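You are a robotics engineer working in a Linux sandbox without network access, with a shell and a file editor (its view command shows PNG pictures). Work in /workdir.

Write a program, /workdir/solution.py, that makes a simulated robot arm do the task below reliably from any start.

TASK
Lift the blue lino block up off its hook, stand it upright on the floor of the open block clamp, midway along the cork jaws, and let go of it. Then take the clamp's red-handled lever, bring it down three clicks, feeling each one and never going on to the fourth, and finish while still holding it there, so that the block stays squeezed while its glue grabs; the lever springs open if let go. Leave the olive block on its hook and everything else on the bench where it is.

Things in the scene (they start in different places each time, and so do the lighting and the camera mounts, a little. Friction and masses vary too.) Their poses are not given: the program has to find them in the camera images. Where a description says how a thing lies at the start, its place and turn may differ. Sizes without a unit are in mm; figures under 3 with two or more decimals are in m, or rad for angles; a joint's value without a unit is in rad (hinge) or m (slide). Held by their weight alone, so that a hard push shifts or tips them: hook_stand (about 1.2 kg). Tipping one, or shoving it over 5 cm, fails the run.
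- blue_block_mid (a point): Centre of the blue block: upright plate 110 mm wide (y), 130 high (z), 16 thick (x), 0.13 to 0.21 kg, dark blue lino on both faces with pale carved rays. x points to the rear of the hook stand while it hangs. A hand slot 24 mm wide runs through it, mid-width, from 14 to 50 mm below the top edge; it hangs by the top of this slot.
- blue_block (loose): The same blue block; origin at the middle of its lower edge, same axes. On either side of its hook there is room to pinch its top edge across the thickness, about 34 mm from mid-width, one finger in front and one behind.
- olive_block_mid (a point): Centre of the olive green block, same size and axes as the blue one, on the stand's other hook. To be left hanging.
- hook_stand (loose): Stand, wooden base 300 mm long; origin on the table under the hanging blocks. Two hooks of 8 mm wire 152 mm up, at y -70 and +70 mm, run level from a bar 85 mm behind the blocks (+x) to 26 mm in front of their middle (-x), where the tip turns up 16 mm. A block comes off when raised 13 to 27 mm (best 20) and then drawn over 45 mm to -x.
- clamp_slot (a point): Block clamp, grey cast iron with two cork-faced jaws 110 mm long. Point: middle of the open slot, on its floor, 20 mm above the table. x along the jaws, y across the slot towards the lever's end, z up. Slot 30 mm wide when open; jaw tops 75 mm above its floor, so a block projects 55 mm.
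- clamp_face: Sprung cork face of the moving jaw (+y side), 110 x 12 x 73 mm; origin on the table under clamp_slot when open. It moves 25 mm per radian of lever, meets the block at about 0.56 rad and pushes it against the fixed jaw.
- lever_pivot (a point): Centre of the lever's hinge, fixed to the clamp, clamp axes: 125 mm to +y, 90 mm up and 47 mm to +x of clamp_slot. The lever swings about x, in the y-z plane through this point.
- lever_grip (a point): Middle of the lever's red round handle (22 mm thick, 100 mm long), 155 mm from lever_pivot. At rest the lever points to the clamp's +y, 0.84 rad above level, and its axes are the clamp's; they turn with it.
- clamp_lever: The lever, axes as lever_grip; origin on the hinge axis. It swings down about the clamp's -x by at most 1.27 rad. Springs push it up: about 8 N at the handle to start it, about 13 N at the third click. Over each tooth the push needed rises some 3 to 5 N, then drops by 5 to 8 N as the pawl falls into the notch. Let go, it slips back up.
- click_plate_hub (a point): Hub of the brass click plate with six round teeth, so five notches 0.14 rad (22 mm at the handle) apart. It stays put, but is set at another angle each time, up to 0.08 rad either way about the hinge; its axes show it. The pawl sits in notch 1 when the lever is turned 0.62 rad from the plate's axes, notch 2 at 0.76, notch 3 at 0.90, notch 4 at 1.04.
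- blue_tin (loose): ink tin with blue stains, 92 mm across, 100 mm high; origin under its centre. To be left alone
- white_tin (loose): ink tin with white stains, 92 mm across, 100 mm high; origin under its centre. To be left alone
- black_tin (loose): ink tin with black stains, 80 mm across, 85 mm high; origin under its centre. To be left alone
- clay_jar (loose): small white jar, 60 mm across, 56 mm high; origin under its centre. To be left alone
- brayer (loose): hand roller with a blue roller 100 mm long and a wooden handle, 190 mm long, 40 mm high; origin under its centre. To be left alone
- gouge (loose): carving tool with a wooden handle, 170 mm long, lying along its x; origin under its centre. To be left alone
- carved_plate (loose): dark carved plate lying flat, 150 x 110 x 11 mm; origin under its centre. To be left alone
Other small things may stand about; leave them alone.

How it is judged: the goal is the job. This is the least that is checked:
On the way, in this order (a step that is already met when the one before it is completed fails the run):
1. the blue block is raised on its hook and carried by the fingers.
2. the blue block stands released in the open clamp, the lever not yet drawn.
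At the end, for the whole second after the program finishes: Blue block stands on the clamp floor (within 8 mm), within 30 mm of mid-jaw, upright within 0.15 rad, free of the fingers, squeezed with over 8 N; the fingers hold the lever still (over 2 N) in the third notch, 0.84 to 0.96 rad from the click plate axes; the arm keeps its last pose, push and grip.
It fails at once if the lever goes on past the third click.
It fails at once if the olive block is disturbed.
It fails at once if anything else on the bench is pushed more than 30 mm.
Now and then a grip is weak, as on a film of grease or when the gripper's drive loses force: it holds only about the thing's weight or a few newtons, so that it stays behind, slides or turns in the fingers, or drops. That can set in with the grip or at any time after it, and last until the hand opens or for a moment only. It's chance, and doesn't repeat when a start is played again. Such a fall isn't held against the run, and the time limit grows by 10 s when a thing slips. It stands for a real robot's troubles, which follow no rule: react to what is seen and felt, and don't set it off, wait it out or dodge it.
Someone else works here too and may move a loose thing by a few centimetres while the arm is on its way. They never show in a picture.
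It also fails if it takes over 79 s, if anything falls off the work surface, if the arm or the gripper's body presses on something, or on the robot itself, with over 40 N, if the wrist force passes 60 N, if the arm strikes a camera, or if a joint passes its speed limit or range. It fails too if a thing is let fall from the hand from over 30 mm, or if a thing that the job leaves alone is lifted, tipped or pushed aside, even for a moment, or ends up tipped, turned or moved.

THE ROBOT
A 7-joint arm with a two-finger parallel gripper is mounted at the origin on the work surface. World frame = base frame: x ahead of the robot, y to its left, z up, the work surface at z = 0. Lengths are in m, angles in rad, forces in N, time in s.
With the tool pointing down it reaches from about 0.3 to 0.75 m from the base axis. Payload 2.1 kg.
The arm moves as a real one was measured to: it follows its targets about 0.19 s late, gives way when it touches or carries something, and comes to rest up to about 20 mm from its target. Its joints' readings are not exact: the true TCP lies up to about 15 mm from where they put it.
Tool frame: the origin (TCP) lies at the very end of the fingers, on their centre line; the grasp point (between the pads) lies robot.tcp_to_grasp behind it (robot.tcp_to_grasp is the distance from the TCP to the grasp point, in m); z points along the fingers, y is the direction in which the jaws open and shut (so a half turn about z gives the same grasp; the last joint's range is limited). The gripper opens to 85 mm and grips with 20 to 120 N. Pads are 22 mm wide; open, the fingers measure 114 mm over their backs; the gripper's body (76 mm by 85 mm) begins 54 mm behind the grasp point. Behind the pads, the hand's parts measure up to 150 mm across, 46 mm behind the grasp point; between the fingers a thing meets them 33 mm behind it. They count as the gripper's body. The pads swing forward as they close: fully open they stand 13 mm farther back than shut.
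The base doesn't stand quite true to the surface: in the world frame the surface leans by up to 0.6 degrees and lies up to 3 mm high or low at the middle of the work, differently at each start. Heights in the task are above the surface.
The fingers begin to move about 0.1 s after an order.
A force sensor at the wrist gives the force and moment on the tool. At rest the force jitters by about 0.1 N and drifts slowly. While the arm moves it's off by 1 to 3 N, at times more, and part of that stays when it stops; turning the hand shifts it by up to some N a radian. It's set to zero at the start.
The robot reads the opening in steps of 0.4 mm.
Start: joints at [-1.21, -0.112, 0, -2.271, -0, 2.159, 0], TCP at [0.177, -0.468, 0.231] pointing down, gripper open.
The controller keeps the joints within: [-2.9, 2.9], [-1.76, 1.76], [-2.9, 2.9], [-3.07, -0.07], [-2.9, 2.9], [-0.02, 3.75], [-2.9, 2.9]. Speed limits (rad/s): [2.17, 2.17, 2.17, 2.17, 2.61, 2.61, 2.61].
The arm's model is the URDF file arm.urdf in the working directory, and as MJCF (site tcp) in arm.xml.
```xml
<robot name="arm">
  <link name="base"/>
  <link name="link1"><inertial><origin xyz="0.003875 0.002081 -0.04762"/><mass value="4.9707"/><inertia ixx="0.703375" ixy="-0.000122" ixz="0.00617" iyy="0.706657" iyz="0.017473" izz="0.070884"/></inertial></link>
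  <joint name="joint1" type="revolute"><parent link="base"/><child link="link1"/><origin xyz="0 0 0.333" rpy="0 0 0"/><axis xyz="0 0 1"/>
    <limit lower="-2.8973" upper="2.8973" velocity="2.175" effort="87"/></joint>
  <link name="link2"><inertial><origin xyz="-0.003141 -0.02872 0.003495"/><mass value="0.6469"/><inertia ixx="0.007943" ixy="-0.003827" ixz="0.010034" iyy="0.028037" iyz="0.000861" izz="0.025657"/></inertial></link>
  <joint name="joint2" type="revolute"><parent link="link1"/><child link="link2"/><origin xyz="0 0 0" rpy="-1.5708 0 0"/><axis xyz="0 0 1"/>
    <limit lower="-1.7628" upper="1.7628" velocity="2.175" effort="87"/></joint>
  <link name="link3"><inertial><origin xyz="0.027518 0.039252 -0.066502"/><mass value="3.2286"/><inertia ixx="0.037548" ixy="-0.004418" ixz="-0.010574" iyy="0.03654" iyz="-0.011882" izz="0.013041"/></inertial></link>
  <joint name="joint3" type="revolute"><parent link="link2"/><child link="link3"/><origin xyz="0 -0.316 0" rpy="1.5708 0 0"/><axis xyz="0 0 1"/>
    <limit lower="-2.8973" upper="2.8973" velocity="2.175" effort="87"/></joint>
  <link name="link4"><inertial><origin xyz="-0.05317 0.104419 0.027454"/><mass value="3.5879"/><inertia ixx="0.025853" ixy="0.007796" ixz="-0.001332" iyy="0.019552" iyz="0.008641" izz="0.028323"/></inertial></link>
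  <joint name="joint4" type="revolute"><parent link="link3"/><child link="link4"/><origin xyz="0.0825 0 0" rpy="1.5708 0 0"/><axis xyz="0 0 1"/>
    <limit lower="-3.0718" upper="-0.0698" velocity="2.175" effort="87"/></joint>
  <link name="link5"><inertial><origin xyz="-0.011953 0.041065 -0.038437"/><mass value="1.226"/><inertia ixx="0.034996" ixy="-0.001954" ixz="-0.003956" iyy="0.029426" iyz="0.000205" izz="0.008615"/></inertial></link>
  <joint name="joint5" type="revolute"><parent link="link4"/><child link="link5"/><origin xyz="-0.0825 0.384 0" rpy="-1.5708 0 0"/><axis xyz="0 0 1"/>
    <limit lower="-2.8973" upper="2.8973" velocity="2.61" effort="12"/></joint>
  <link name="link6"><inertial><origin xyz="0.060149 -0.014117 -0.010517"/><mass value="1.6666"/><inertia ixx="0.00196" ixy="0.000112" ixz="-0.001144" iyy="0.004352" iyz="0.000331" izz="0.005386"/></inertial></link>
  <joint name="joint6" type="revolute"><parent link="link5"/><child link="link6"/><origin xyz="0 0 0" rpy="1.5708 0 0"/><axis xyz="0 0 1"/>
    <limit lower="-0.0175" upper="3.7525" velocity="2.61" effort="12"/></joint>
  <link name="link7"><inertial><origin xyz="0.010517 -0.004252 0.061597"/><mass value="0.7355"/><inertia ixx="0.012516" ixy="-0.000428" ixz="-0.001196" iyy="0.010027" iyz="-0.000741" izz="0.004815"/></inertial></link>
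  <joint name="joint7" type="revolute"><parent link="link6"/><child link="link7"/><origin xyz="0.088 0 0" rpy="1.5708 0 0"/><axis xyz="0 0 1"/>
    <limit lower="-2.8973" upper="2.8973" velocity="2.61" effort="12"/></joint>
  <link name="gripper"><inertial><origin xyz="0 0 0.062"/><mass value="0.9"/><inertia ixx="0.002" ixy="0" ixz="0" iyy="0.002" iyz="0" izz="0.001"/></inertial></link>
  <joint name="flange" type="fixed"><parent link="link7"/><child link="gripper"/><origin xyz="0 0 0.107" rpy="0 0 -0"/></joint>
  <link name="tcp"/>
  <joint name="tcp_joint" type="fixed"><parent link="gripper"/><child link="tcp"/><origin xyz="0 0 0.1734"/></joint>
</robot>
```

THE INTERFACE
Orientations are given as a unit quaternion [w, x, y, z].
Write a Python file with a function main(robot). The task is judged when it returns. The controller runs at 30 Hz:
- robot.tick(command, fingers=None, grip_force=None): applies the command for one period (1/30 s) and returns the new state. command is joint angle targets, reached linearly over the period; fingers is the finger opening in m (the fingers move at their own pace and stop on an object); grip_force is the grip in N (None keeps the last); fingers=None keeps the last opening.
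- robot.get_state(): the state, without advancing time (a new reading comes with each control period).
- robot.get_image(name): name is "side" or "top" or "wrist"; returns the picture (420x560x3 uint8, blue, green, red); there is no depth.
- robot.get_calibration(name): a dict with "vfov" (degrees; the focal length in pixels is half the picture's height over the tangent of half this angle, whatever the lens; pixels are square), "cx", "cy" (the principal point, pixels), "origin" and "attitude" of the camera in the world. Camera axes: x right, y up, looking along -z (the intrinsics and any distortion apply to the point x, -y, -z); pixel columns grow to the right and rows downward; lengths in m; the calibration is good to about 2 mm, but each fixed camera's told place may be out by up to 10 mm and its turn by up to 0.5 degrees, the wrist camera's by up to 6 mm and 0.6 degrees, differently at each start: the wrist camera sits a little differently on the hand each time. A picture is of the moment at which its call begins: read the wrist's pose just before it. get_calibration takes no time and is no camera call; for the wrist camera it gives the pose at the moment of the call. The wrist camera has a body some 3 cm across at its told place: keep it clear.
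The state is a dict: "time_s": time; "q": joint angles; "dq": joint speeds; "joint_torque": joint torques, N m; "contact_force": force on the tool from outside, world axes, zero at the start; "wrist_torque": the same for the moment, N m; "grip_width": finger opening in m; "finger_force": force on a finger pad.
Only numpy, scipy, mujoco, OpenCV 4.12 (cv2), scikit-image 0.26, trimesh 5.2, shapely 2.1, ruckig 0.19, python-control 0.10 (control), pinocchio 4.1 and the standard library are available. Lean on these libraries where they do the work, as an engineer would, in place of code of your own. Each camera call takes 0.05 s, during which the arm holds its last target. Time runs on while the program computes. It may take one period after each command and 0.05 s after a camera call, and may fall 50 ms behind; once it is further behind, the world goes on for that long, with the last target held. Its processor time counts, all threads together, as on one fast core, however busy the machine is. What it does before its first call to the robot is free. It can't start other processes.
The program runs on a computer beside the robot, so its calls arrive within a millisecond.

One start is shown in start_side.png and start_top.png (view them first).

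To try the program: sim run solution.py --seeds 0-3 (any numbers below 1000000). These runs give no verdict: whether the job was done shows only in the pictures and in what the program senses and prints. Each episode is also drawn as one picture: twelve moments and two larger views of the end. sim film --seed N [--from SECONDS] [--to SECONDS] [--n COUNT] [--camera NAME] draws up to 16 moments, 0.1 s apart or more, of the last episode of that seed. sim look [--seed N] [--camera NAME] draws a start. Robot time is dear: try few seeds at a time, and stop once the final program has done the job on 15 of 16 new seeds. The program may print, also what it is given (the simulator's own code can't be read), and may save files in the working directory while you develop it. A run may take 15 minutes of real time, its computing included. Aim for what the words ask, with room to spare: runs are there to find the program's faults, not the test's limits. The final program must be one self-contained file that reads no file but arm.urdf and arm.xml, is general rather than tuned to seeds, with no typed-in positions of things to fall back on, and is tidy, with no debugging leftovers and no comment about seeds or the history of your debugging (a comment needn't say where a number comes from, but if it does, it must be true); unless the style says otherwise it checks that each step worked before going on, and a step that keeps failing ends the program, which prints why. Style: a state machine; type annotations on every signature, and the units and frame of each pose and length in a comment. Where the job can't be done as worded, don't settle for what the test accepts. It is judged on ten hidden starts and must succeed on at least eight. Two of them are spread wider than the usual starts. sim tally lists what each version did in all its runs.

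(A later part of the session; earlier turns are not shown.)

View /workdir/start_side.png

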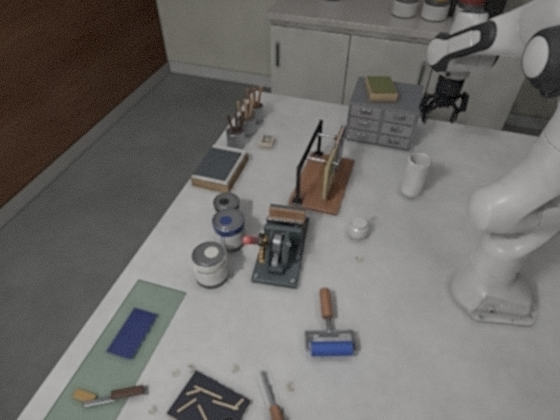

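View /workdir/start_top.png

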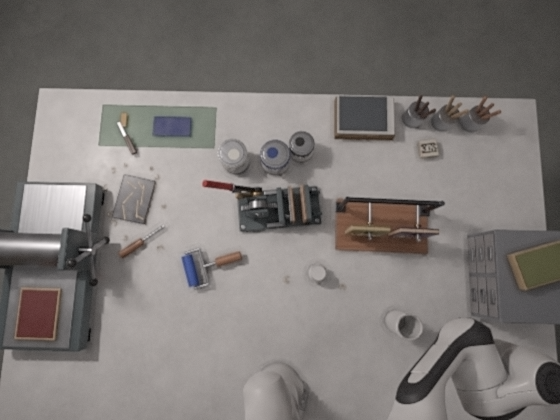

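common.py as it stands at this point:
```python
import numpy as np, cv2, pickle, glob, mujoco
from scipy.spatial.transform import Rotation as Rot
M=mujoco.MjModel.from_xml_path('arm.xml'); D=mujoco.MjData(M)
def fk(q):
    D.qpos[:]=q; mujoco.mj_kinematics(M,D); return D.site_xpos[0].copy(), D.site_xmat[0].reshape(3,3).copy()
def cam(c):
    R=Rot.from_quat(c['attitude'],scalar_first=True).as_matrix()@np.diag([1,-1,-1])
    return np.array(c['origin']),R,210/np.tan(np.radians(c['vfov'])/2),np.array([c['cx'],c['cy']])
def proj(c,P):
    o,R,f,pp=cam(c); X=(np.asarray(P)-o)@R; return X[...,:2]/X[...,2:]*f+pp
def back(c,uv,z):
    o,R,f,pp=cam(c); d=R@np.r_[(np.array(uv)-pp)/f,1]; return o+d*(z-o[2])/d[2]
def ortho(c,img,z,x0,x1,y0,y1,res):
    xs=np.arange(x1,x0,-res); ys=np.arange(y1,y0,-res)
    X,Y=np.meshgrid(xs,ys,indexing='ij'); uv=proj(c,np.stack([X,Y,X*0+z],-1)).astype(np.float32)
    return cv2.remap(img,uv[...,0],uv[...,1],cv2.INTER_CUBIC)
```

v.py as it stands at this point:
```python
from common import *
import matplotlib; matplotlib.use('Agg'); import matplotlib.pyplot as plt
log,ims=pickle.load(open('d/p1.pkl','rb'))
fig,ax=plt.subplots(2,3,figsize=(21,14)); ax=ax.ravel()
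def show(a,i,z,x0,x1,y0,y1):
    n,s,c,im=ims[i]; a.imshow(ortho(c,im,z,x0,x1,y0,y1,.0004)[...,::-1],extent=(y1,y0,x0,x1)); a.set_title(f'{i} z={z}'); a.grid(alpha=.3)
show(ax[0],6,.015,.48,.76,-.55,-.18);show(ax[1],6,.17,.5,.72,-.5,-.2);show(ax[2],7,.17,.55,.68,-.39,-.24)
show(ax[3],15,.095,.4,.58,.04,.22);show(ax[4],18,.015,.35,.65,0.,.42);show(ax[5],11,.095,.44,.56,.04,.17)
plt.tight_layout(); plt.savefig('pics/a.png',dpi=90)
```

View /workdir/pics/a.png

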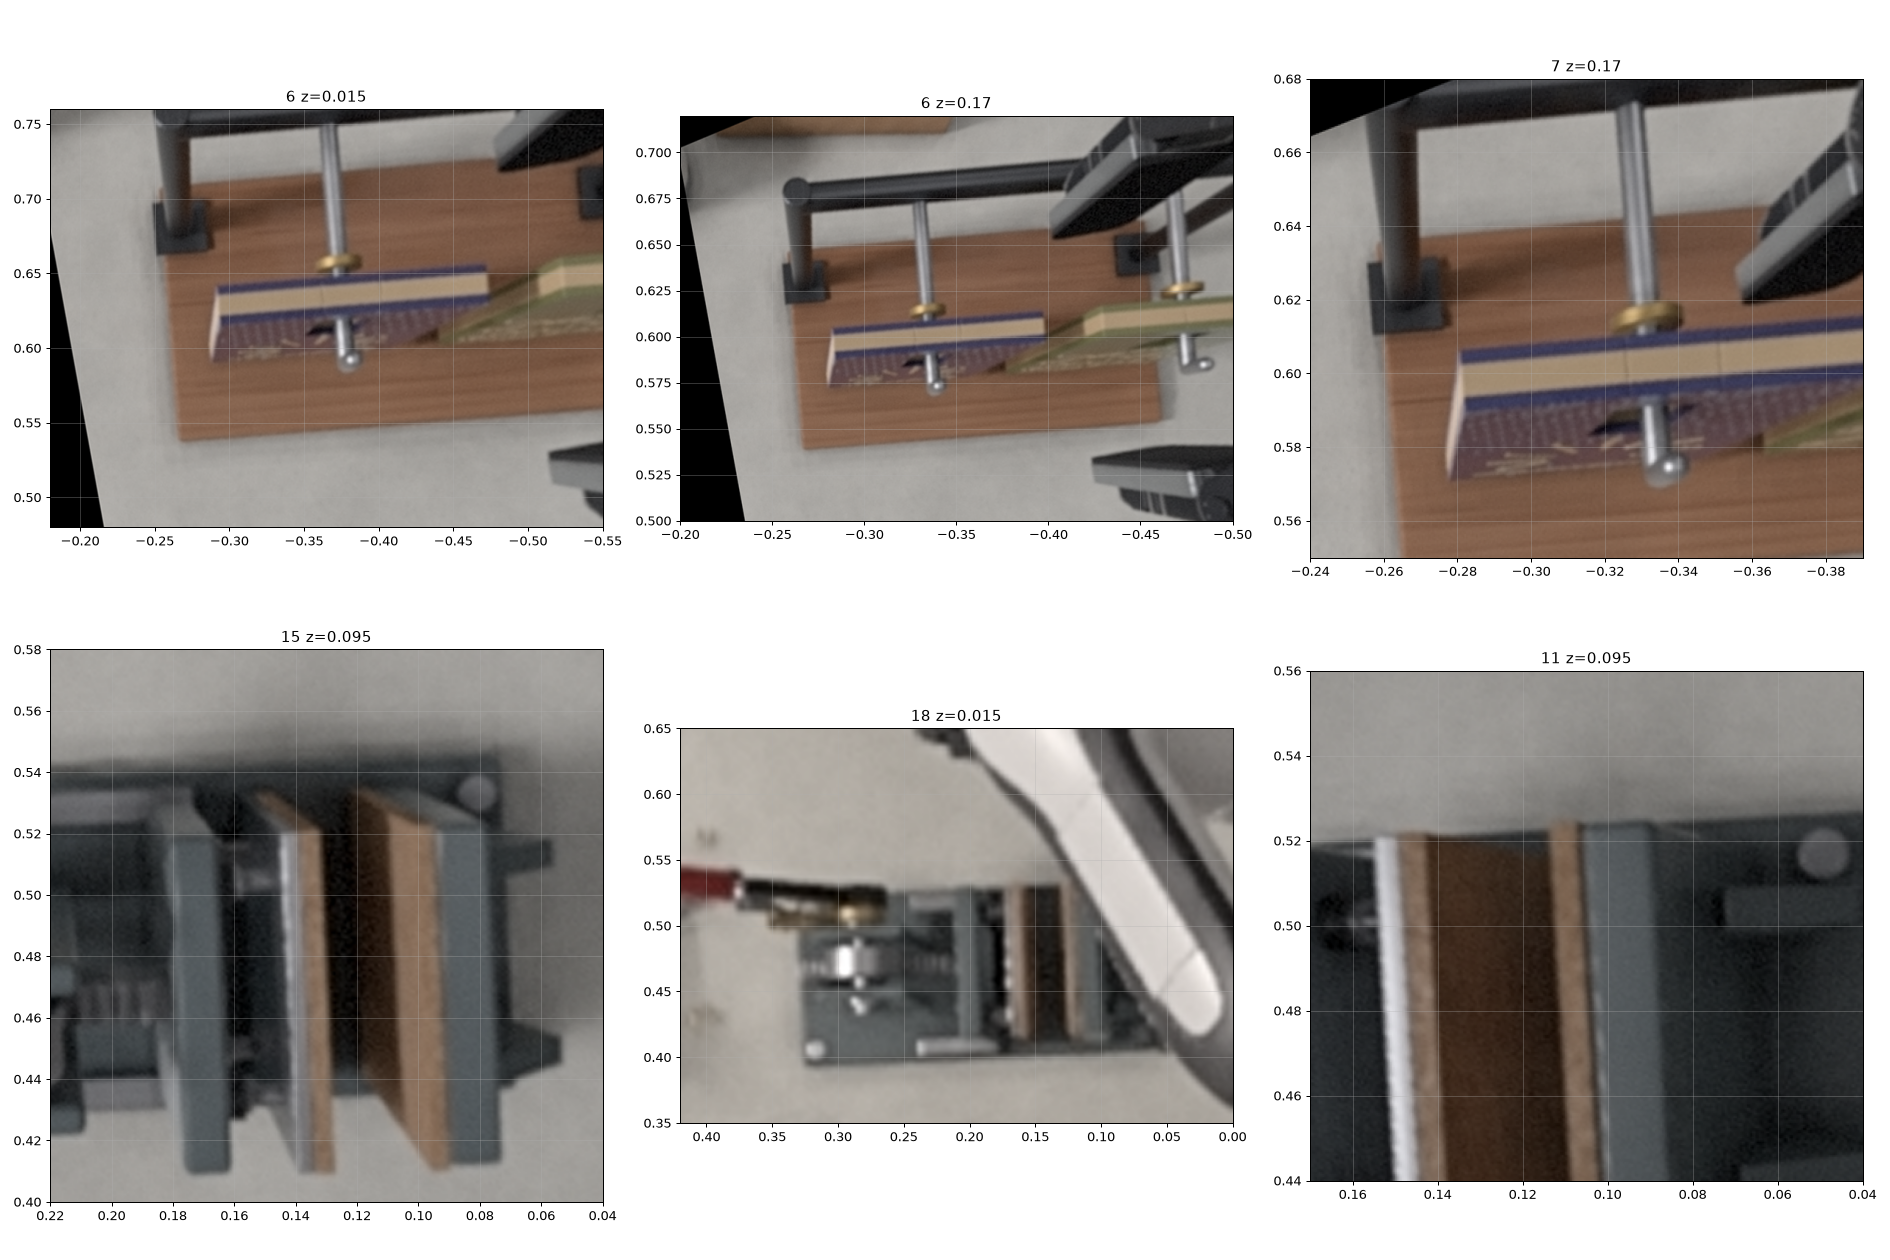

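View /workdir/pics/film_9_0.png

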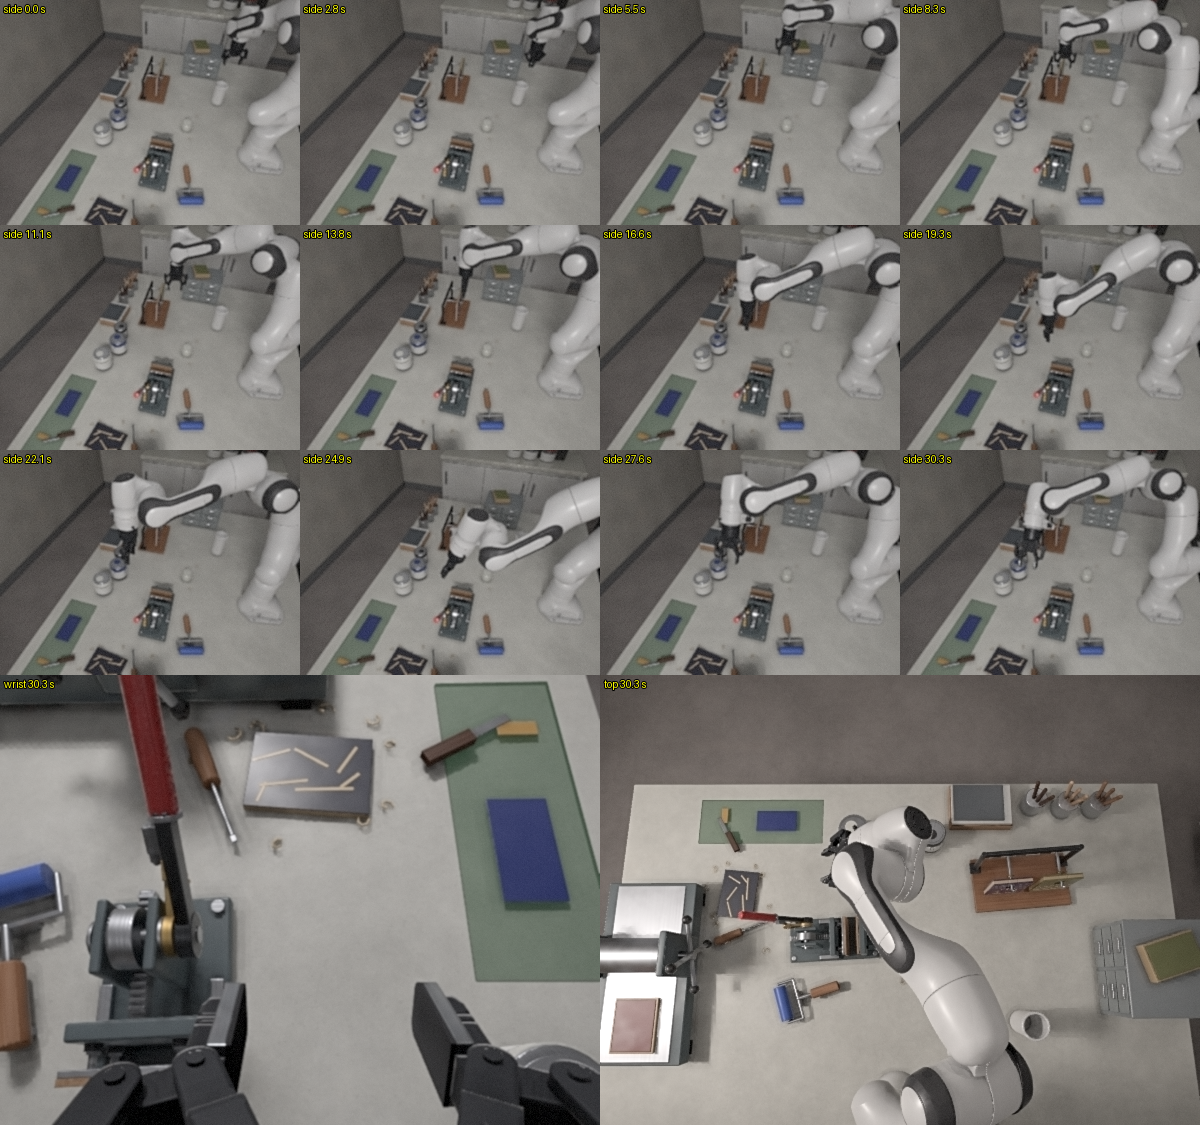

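```bash
cd /workdir; mkdir -p src; cat > src/1_head.py <<'E'
"""Move the blue lino block from its hook into the clamp and hold the lever in its third notch.

Units are m, rad, N and s; px are pixels. A pose is a 4x4 matrix, in the world frame unless its
comment names another. The frames are:
  tool    origin at the TCP, z along the fingers, y along the jaws' travel; the camera is at -x
  stand   as hook_stand: origin on the table, x to the rear, y along the bar, z up
  block   origin at the middle of the block's TOP edge, x through its thickness, y across, z up
  clamp   as clamp_slot: origin on the slot's floor, x along the jaws, y to the lever, z up
  handle  origin at the middle of the red handle, x as the clamp's, y outwards along the lever
"""
from __future__ import annotations

import itertools
from collections import Counter, deque
from dataclasses import dataclass
from enum import Enum, auto
from typing import Any, Callable, Sequence

import cv2
import mujoco
import numpy as np
from scipy.ndimage import gaussian_filter1d
from scipy.optimize import least_squares
from scipy.spatial.transform import Rotation

Array = np.ndarray
Vector = Sequence[float] | Array

PERIOD = 1 / 30  # s, control period


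class StepFailed(Exception):
    """A step did not work; the message says why."""


# ---------------------------------------------------------------- poses

def pose(position: Vector = (0, 0, 0), rotvec: Vector = (0, 0, 0)) -> Array:
    """Pose from a position (m) and a rotation vector (rad), both in the parent frame."""
    result = np.eye(4)
    result[:3, :3] = cv2.Rodrigues(np.array(rotvec, float))[0]
    result[:3, 3] = position
    return result


def inverse(frame: Array) -> Array:
    """The parent frame's pose in `frame`."""
    return np.linalg.inv(frame)


def transform(frame: Array, points: Array) -> Array:
    """Points (m) given in `frame`, expressed in its parent frame."""
    return points @ frame[:3, :3].T + frame[:3, 3]


def difference(start: Array, end: Array) -> tuple[Array, Array]:
    """Shift (m) and turn (rotation vector, rad) from one pose to another, in the first's frame."""
    relative = inverse(start) @ end
    return relative[:3, 3], Rotation.from_matrix(relative[:3, :3]).as_rotvec()


def levelled(frame: Array) -> Array:
    """The pose with the same origin and heading of x, but with z straight up."""
    return pose(frame[:3, 3], (0, 0, np.arctan2(frame[1, 0], frame[0, 0])))


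def at_height(frame: Array, height: float) -> Array:
    """The same pose moved vertically to a world height (m)."""
    return pose((0, 0, height - frame[2, 3])) @ frame


def pointing_down(position: Vector, heading: float) -> Array:
    """Tool pose (m) with z against the parent frame's z and x at `heading` (rad) about it."""
    return pose(position, (0, 0, heading)) @ pose(rotvec=(np.pi, 0, 0))


# ---------------------------------------------------------------- the things' shapes (m, rad)

BLOCK_WIDTH, BLOCK_HEIGHT, BLOCK_THICKNESS = 0.110, 0.130, 0.016
LINO_THICKNESS = 0.003
HANGING_TOP = 0.170             # height of a hanging block's top edge, stand frame
HOOKS_Y = (-0.070, 0.070)       # stand frame
SLOT_FLOOR = 0.020              # above the table
JAW_TOP, JAW_LENGTH = 0.075, 0.110      # clamp frame
CORK_INNER, CORK_OUTER = 0.015, 0.021   # |y| of the cork's faces, clamp frame
PIVOT = (0.047, 0.125, 0.090)   # lever hinge, clamp frame
LEVER_LENGTH = 0.155            # hinge to the middle of the handle
LEVER_REST = 0.84               # above level
HANDLE_RADIUS, HANDLE_LENGTH = 0.011, 0.100
PAD_WIDTH, PAD_RETREAT = 0.022, 0.013   # PAD_RETREAT: how far behind the TCP open pads end


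def handle_in_clamp(angle: float) -> Array:
    """Pose of the handle in the clamp frame, the lever drawn `angle` (rad) from rest."""
    return pose(PIVOT, (LEVER_REST - angle, 0, 0)) @ pose((0, LEVER_LENGTH, 0))


E
cat > src/2_vision.py <<'E'
# ---------------------------------------------------------------- pictures and model fitting

class View:
    """A picture as maps of colour and shade, with the camera that took it."""

    def __init__(self, picture: Array, calibration: dict[str, Any], mount_error: Array) -> None:
        """`mount_error` is the true camera's pose in the frame of the told one."""
        attitude = Rotation.from_quat(calibration["attitude"], scalar_first=True)
        told = pose(calibration["origin"], attitude.as_rotvec()) @ pose(rotvec=(np.pi, 0, 0))
        self.camera = told @ mount_error  # x right, y down, z ahead
        self.focal = picture.shape[0] / 2 / np.tan(np.radians(calibration["vfov"]) / 2)  # px
        self.centre = np.array([calibration["cx"], calibration["cy"]])  # px
        smooth = cv2.GaussianBlur(picture.astype(np.float32), (0, 0), 0.8)
        blue, green, red = cv2.split(smooth)
        grey = (blue + green + red) / 3
        bench = float(np.percentile(grey[::4, ::4], 75))
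        warmth, redness, greenness = red - blue, red - green, green - (red + blue) / 2
        self.maps = {
            # Linear in the picture, so that an edge lies where they are steepest.
            "warmth": warmth / bench, "chill": -warmth / bench,
            "redness": redness / bench, "shade": -grey / bench,
            # How well a pixel fits a colour, 0 to 1.
            "brown": ramp(warmth / (grey + 15), 0.12, 0.30) * ramp(-redness / (grey + 15), -0.6, -0.45),
            "blue": ramp(-warmth / (grey + 15), 0.05, 0.25),
            "red": ramp(redness / (grey + 15), 0.35, 0.60) * ramp(-greenness / (grey + 15), 0.12, 0.22),
            "dark": ramp(-grey / bench, -0.75, -0.45),
        }

    def project(self, points: Array) -> Array:
        """Pixels (column, row) of world points (m)."""
        local = (points - self.camera[:3, 3]) @ self.camera[:3, :3]
        return local[..., :2] / np.maximum(local[..., 2:], 1e-3) * self.focal + self.centre

    def onto_level(self, pixels: Array, height: float) -> Array:
        """World points (m) at a world height (m) that are seen at the pixels."""
        rays = np.c_[(pixels - self.centre) / self.focal, np.ones(len(pixels))] @ self.camera[:3, :3].T
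        return self.camera[:3, 3] + rays * (height - self.camera[2, 3]) / rays[:, 2:]

    def sample(self, name: str, pixels: Array, outside: float = 0.0) -> Array:
        """A map's values at an (n, m, 2) array of pixels."""
        return cv2.remap(self.maps[name], pixels.astype(np.float32), None, cv2.INTER_LINEAR,
                         borderValue=outside)


def ramp(values: Array, low: float, high: float) -> Array:
    """0 up to `low`, rising to 1 at `high`."""
    return np.clip((values - low) / (high - low), 0, 1)


@dataclass(frozen=True)
class Patch:
    """Points (m, the thing's frame) that have a colour, or lack it if the weight is negative."""
    colour: str
    weight: float
    points: Array


@dataclass(frozen=True)
class Edge:
    """A straight edge (m, the thing's frame) over which a map falls in the direction `across`."""
    feature: str
    start: Vector
    end: Vector
    across: Vector
    samples: int
    weight: float = 1.0


def grid(*axes: Vector) -> Array:
    """Every combination of the axes' values, one per row."""
    return np.array(list(itertools.product(*axes)), float)


def span(reach: float, step: float) -> Array:
    """Values `step` apart from -reach to +reach."""
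    count = round(reach / step)
    return np.arange(-count, count + 1) * step


def search(view: View, patches: Sequence[Patch], guesses: Sequence[Array],
           shifts: Array) -> tuple[Array, float]:
    """Best pose and its score (1 at best) among the guesses, each tried at all `shifts` (m, its frame)."""
    best, best_score = guesses[0], -np.inf
    full_score = sum(max(patch.weight, 0) for patch in patches)
    for guess in guesses:
        scores = np.zeros(len(shifts))
        for patch in patches:
            pixels = view.project(transform(guess, shifts[:, None] + patch.points))
            scores += patch.weight / full_score * view.sample(patch.colour, pixels).mean(axis=1)
        if scores.max() > best_score:
            best, best_score = guess @ pose(shifts[scores.argmax()]), float(scores.max())
    return best, best_score


def turned(frame: Array, axis: int, angles: Vector) -> list[Array]:
    """The pose turned by each angle (rad) about one of its own axes."""
    return [frame @ pose(rotvec=np.eye(3)[axis] * angle) for angle in angles]


def trace_edge(view: View, edge: Edge, frame: Array, reach: float) -> tuple[Array, Array, Array]:
    """Look for an edge within `reach` (px) of where the thing's pose puts it.

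    Returns, for the samples found: model points (m, thing's frame), pixels and image normals.
    """
    points = np.linspace(edge.start, edge.end, edge.samples)
    pixels = view.project(transform(frame, points))
    along = (pixels[-1] - pixels[0]) / (np.linalg.norm(pixels[-1] - pixels[0]) + 1e-9)
    normal = np.array([-along[1], along[0]])
    beyond = view.project(transform(frame, points[0] + 1e-3 * np.array(edge.across)))
    normal *= np.sign(normal @ (beyond - pixels[0]))
    step = 0.5  # px
    offsets = span(reach + 1, step)
    lines = pixels[:, None] + offsets[:, None] * normal
    profiles = sum(view.sample(edge.feature, lines + side * along, np.nan) for side in (-1, 0, 1)) / 3
    fall = np.nan_to_num(-gaussian_filter1d(profiles, 1.2, axis=1, order=1, mode="nearest") / step)
    peak = np.clip(fall.argmax(axis=1), 1, len(offsets) - 2)
    before, top, after = (fall[np.arange(len(peak)), peak + side] for side in (-1, 0, 1))
    found = (top > 0.012) & (top >= before) & (top >= after)
    offset = offsets[peak] + step / 2 * (after - before) / np.maximum(2 * top - before - after, 1e-9)
    return points[found], (pixels + offset[:, None] * normal)[found], np.tile(normal, (found.sum(), 1))


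def fit(view: View, edges: Sequence[Edge], guess: Array, slack: Vector,
        reaches: Vector = (6, 3, 2)) -> tuple[Array, float]:
    """Pose that lays the edges on the picture, and the share of their samples that then fit.

    `slack` is how far the guess may be out: three shifts (m) and three turns (rad), its own frame.
    """
    slack = np.array(slack)
    change = np.zeros(6)  # in units of the slack
    scatter = 0.5  # px

    def placed(values: Array) -> Array:
        return guess @ pose(*np.split(values * slack, 2))

    def misfit(values: Array) -> Array:
        return ((view.project(transform(placed(values), points)) - pixels) * normals).sum(axis=1)

    def residuals(values: Array) -> Array:
        errors = misfit(values) / scatter
        return np.r_[weights * np.sign(errors) * np.sqrt(np.log1p(errors ** 2)), values]

    for reach in reaches:
        traces = [trace_edge(view, edge, placed(change), reach) for edge in edges]
        points, pixels, normals = (np.concatenate(part) for part in zip(*traces))
        weights = np.repeat([edge.weight for edge in edges], [len(trace[0]) for trace in traces])
        change = least_squares(residuals, change, method="lm", xtol=1e-3, ftol=1e-3).x
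    return placed(change), float((abs(misfit(change)) < 1.2).sum() / sum(edge.samples for edge in edges))


# ---------------------------------------------------------------- finding the things

SIDES = (-1, 1)
BLOCK_CORE = BLOCK_THICKNESS / 2 - LINO_THICKNESS  # m, half the wooden core's thickness
LINO_MID = BLOCK_CORE + LINO_THICKNESS / 2         # m, |x| in the block frame
CORK_MID = (CORK_INNER + CORK_OUTER) / 2           # m, |y| in the clamp frame

STAND_FROM_ABOVE = (
    Patch("brown", 2.0, grid((-0.045, -0.03, 0.045, 0.06), span(0.14, 0.035), (0.015,))),
    Patch("brown", -1.0, np.r_[grid((-0.067,), span(0.14, 0.035), (0.015,)),
                               grid((-0.04, -0.025, 0.04, 0.06), (-0.162, 0.162), (0.015,))]),
    Patch("dark", 1.0, grid((0.085,), span(0.12, 0.02), (0.155,))),
    Patch("brown", -1.0, grid((0.085,), span(0.12, 0.02), (0.155,))),
)
CLAMP_FROM_ABOVE = (
    Patch("red", 1.0, transform(handle_in_clamp(0), grid((0,), span(0.04, 0.01), (0,)))),
    Patch("brown", 1.0, grid(span(0.05, 0.02), (-CORK_MID, CORK_MID), (JAW_TOP,))),
    Patch("dark", 1.0, grid((-0.05, -0.03, 0.02), (-0.06, -0.04, 0.07, 0.09, 0.16), (0,))),
)
BLOCK_TOP = (
    Patch("brown", 1.0, grid((-0.003, 0.003), span(0.05, 0.0125), (0,))),
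    Patch("blue", 2.0, grid((-LINO_MID, LINO_MID), span(0.05, 0.0125), (0,))),
    Patch("blue", -0.5, grid((-LINO_MID, LINO_MID), (-0.061, 0.061), (0,))),
)
BLOCK_EDGES = (
    *(Edge("warmth", (s * BLOCK_CORE, -0.051, 0), (s * BLOCK_CORE, 0.051, 0), (s, 0, 0), 24) for s in SIDES),
    *(Edge("chill", (s * LINO_MID - 3e-4, e * BLOCK_WIDTH / 2, 0), (s * LINO_MID + 3e-4, e * BLOCK_WIDTH / 2, 0),
           (0, e, 0), 2, 2.0) for s in SIDES for e in SIDES),
)
CORK_TOPS = (
    Patch("brown", 2.0, grid(span(0.05, 0.0125), (-CORK_MID, CORK_MID), (JAW_TOP,))),
    Patch("brown", -1.5, grid(span(0.05, 0.025), (-CORK_OUTER - 0.003, CORK_OUTER + 0.003), (JAW_TOP,))),
    Patch("brown", -0.5, grid((-0.061, 0.061), (-CORK_MID, CORK_MID), (JAW_TOP,))),
)
CORK_EDGES = (
    *(Edge("warmth", (-0.05, s * CORK_OUTER, JAW_TOP), (0.05, s * CORK_OUTER, JAW_TOP), (0, s, 0), 24) for s in SIDES),
    *(Edge("warmth", (e * JAW_LENGTH / 2, s * CORK_MID - 1e-3, JAW_TOP), (e * JAW_LENGTH / 2, s * CORK_MID + 1e-3, JAW_TOP),
           (e, 0, 0), 2, 2.0) for s in SIDES for e in SIDES),
)
HANDLE_BODY = (
    Patch("red", 2.0, grid((-0.008, 0, 0.008), span(0.045, 0.015), (0.005,))),
    Patch("red", -1.0, grid((-0.014, 0.014), span(0.045, 0.015), (0,))),
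    Patch("red", -0.5, grid((-0.004, 0.004), (-0.062, 0.062), (0.005,))),
)
HANDLE_EDGES = (
    *(Edge("redness", (s * HANDLE_RADIUS, -0.043, 0), (s * HANDLE_RADIUS, 0.04, 0), (s, 0, 0), 24) for s in SIDES),
    Edge("redness", (-0.003, -HANDLE_LENGTH / 2, HANDLE_RADIUS), (0.003, -HANDLE_LENGTH / 2, HANDLE_RADIUS), (0, -1, 0), 5, 2.0),
)


def blobs(view: View, colour: str, least_area: int) -> list[Array]:
    """Outlines (px) of the regions of a colour that cover at least `least_area` pixels."""
    mask = cv2.morphologyEx((view.maps[colour] > 0.5).astype(np.uint8), cv2.MORPH_CLOSE, np.ones((3, 3)))
    outlines, _ = cv2.findContours(mask, cv2.RETR_EXTERNAL, cv2.CHAIN_APPROX_NONE)
    return [outline[:, 0] for outline in outlines if cv2.contourArea(outline) >= least_area]


def find_from_above(view: View, patches: Sequence[Patch], colour: str, least_area: int,
                    landmark: Vector, height: float) -> tuple[Array, float]:
    """Pose and score of a level thing whose origin is at a world `height` (m).

    `landmark` (m, the thing's frame) is the middle of its oblong region of `colour`.
    """
    guesses = []
    for outline in blobs(view, colour, least_area):
        corners = view.onto_level(outline, height + landmark[2])[:, :2].astype(np.float32)
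        middle, _, degrees = cv2.minAreaRect(corners)
        guesses += [pose((*middle, height + landmark[2]), (0, 0, np.radians(degrees + 90 * quarter)))
                    @ pose(-np.array(landmark)) for quarter in range(4)]
    if not guesses:
        return np.eye(4), 0.0
    rough = [search(view, patches, turned(guess, 2, span(0.16, 0.08)), grid(span(0.03, 0.006), span(0.03, 0.01), (0,)))
             for guess in guesses]
    best = max(rough, key=lambda result: result[1])[0]
    return search(view, patches, turned(best, 2, span(0.12, 0.015)), grid(span(0.016, 0.002), span(0.016, 0.002), (0,)))


def find_mount_error(view: View, tool: Array, opening: float) -> tuple[Array, float]:
    """The wrist camera's true pose in its told frame, from where the fully open pads appear."""
    half, inner, tip = PAD_WIDTH / 2, opening / 2, -PAD_RETREAT  # m, tool frame
    patches = (Patch("dark", 1.0, grid((-0.008, 0, 0.008), (-inner, inner), tip - np.array([0.002, 0.012]))),
               Patch("dark", -1.0, np.r_[grid((-0.009, 0, 0.009), (-inner + 0.002, inner - 0.002), (tip + 0.001,)),
                                         grid((-half,), (-inner - 0.002, inner + 0.002), (tip + 0.004,))]))
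    edges = [edge for s in SIDES for edge in (
        Edge("shade", (-half + 0.003, s * inner, tip), (half - 0.003, s * inner, tip), (0, 0, 1), 10),
        Edge("shade", (half, s * inner, tip - 0.003), (half, s * inner, tip - 0.018), (1, 0, 0), 8),
        Edge("shade", (-half, s * (inner + 0.002), tip), (-half, s * (inner + 0.005), tip), (0, 0, 1), 5))]
    rough, _ = search(view, patches, [tool], grid(span(0.009, 0.001), span(0.009, 0.001), span(0.006, 0.003)))
    seen, share = fit(view, edges, rough, (0.004, 0.004, 0.004, 0.003, 0.003, 0.006), (5, 3, 2))
    return inverse(view.camera) @ tool @ inverse(seen) @ view.camera, share


def find_block(view: View, guesses: Sequence[Array], reach: float) -> tuple[Array, float]:
    """Pose and fit of the upright blue block within `reach` (m) of one of the guesses."""
    headings = [frame for guess in guesses for frame in turned(guess, 2, span(5 * reach, 0.05))]
    rough, _ = search(view, BLOCK_TOP, headings, grid(span(reach, 0.002), span(reach, 0.012), (0,)))
    rough, score = search(view, BLOCK_TOP, turned(rough, 2, span(0.04, 0.02)),
                          grid(span(0.003, 0.001), span(0.012, 0.002), span(0.015, 0.005)))
    block, share = fit(view, BLOCK_EDGES, rough, (0.01, 0.01, 0.01, 0.01, 0.002, 0.1))
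    return block, share if score > 0.5 else 0.0


def find_jaws(view: View, guess: Array) -> tuple[Array, float]:
    """Pose and fit of the open clamp, from the tops of its cork faces."""
    rough, _ = search(view, CORK_TOPS, turned(guess, 2, span(0.09, 0.03)),
                      grid(span(0.032, 0.004), span(0.032, 0.002), (-0.01, 0, 0.01)))
    return fit(view, CORK_EDGES, rough, (0.01, 0.01, 0.01, 0.001, 0.001, 0.1))


def find_handle(view: View, guess: Array, reach: float) -> tuple[Array, float]:
    """Pose and fit of the handle within `reach` (m) of the guess."""
    rough, _ = search(view, HANDLE_BODY, [guess], grid(span(reach, 0.002), span(reach, 0.003), span(reach, 0.01)))
    return fit(view, HANDLE_EDGES, rough, (0.01, 0.01, 0.01, 0.005, 0.001, 0.03), (10, 5, 3))


E
cat > dbg.py <<'E'
import importlib.util, glob, pickle, time, numpy as np, cv2, sys, types
from common import fk
src=''.join(open(f).read() for f in sorted(glob.glob('src/[0-9]*.py')))
S=types.ModuleType('S'); sys.modules['S']=S; exec(src,S.__dict__)
def tool(st):
    p,R=fk(st['q']); T=np.eye(4); T[:3,:3]=R; T[:3,3]=p; return T
def fmt(T): return np.r_[T[:3,3]*1e3].round(1).tolist()+S.Rotation.from_matrix(T[:3,:3]).as_rotvec().round(3).tolist()
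def draw(im,view,T,items,k=2):
    for e in items:
        pts=e.points if hasattr(e,'points') else np.linspace(e.start,e.end,e.samples)
        for u in view.project(S.transform(T,pts)): cv2.circle(im,tuple(int(x) for x in ((u+.5)*k-.5)*8),8,(0,255,0) if e.weight>0 else (0,0,255),-1,cv2.LINE_AA,3)
    return im
def big(im,k=2): return cv2.resize(im,None,fx=k,fy=k,interpolation=cv2.INTER_CUBIC)
def sheet(I,n,f):
    I=list(I)+[I[0]*0]*(-len(I)%n); cv2.imwrite(f,np.vstack([np.hstack(I[i:i+n]) for i in range(0,len(I),n)]))
E
cat > v.py <<'E'
from dbg import *
I=[];W=[]
for f in sorted(glob.glob('d/s0*')):
    o=pickle.load(open(f,'rb')); t=time.process_time(); v=S.View(o['top'][1],o['top'][0],np.eye(4))
    st,a=S.find_from_above(v,S.STAND_FROM_ABOVE,'brown',600,(0.025,0,0.015),0)
    cl,b=S.find_from_above(v,S.CLAMP_FROM_ABOVE,'red',60,S.handle_in_clamp(0)[:3,3],.02)
    print(fmt(st),round(a,2),fmt(cl),round(b,2),time.process_time()-t)
    I.append(draw(draw(big(o['top'][1]),v,st,S.STAND_FROM_ABOVE),v,cl,S.CLAMP_FROM_ABOVE)[280:580,320:960])
    v=S.View(o['wrist'][1],o['wrist'][0],np.eye(4)); T=tool(o['s']); E,sh=S.find_mount_error(v,T,o['s']['grip_width']); 
    v2=S.View(o['wrist'][1],o['wrist'][0],E); print('   mount',fmt(E),sh,((S.inverse(T)@v2.camera)[:3,3]*1e3).round(1))
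    w=.0427; ed=[S.Edge('',a,b,0,6) for s in(-1,1) for a,b in [((-.011,s*w,-.013),(.011,s*w,-.013)),((.011,s*w,-.013),(.011,s*w,-.05)),((-.011,s*w,-.013),(-.011,s*w,-.05)),((-.011,s*w,-.013),(-.011,s*(w+.007),-.013))]]
    W.append(draw(big(o['wrist'][1],3),v2,T,ed,3)[780:1200,390:1560])
sheet(I,3,'pics/a.png'); sheet(W,2,'pics/b.png')
E
python v.py
```

View /workdir/pics/a.png

View /workdir/pics/b.png

```text
[566.5, -332.9, 0.0, 0.0, 0.0, 0.153] 0.99 [549.9, 7.0, 20.0, 0.0, 0.0, -0.171] 0.65 0.13204575399999996
   mount [-2.4, -6.4, -0.5, 0.001, 0.001, -0.006] 0.6304347826086957 [ -88.9   10.4 -141.8]
[591.8, -315.2, 0.0, 0.0, 0.0, -0.265] 0.95 [545.3, 104.8, 20.0, 0.0, 0.0, -0.15] 0.81 0.08333250599999986
   mount [3.3, -2.7, 2.2, -0.0, -0.001, 0.004] 0.782608695652174 [ -84.4    4.7 -140.4]
[493.5, -415.1, 0.0, 0.0, 0.0, 0.023] 0.99 [463.0, 106.7, 20.0, 0.0, 0.0, 0.02] 0.72 0.07910920200000016
   mount [-1.1, -0.5, 4.6, -0.0, -0.0, 0.003] 0.782608695652174 [ -81.7    9.1 -138.9]
[609.4, -390.0, 0.0, 0.0, 0.0, 0.073] 0.99 [467.2, 124.2, 20.0, 0.0, 0.0, 0.053] 0.74 0.07618179200000008
   mount [-3.0, -5.3, 2.3, 0.0, -0.0, -0.005] 0.6956521739130435 [ -86.9   11.  -139.5]
[533.6, -349.1, 0.0, 0.0, 0.0, -0.106] 0.98 [562.1, -74.0, 20.0, 0.0, 0.0, -0.031] 0.69 0.11852194800000015
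   mount [-2.1, 3.3, 0.6, 0.0, -0.001, 0.009] 0.717391304347826 [ -79.3   10.1 -143.9]
[495.4, -329.3, 0.0, 0.0, 0.0, -0.4] 0.98 [472.1, 80.9, 20.0, 0.0, 0.0, 0.088] 0.73 0.12542023000000002
   mount [-0.9, 0.2, -2.8, 0.001, -0.001, 0.003] 0.6304347826086957 [ -83.3    8.9 -146.1]
[483.8, -413.8, 0.0, 0.0, 0.0, -0.021] 0.98 [0.0, 0.0, 0.0, 0.0, 0.0, 0.0] 0.0 0.05653844199999991
   mount [-2.6, -1.5, 6.3, -0.0, -0.0, 0.004] 0.782608695652174 [ -82.    10.6 -136.9]
[504.8, -247.7, 0.0, 0.0, 0.0, -0.479] 1.0 [507.0, 32.7, 20.0, 0.0, 0.0, -0.055] 0.72 0.08637775199999975
   mount [0.8, -0.7, 3.5, -0.0, -0.001, 0.004] 0.782608695652174 [ -82.1    7.2 -139.9]
```

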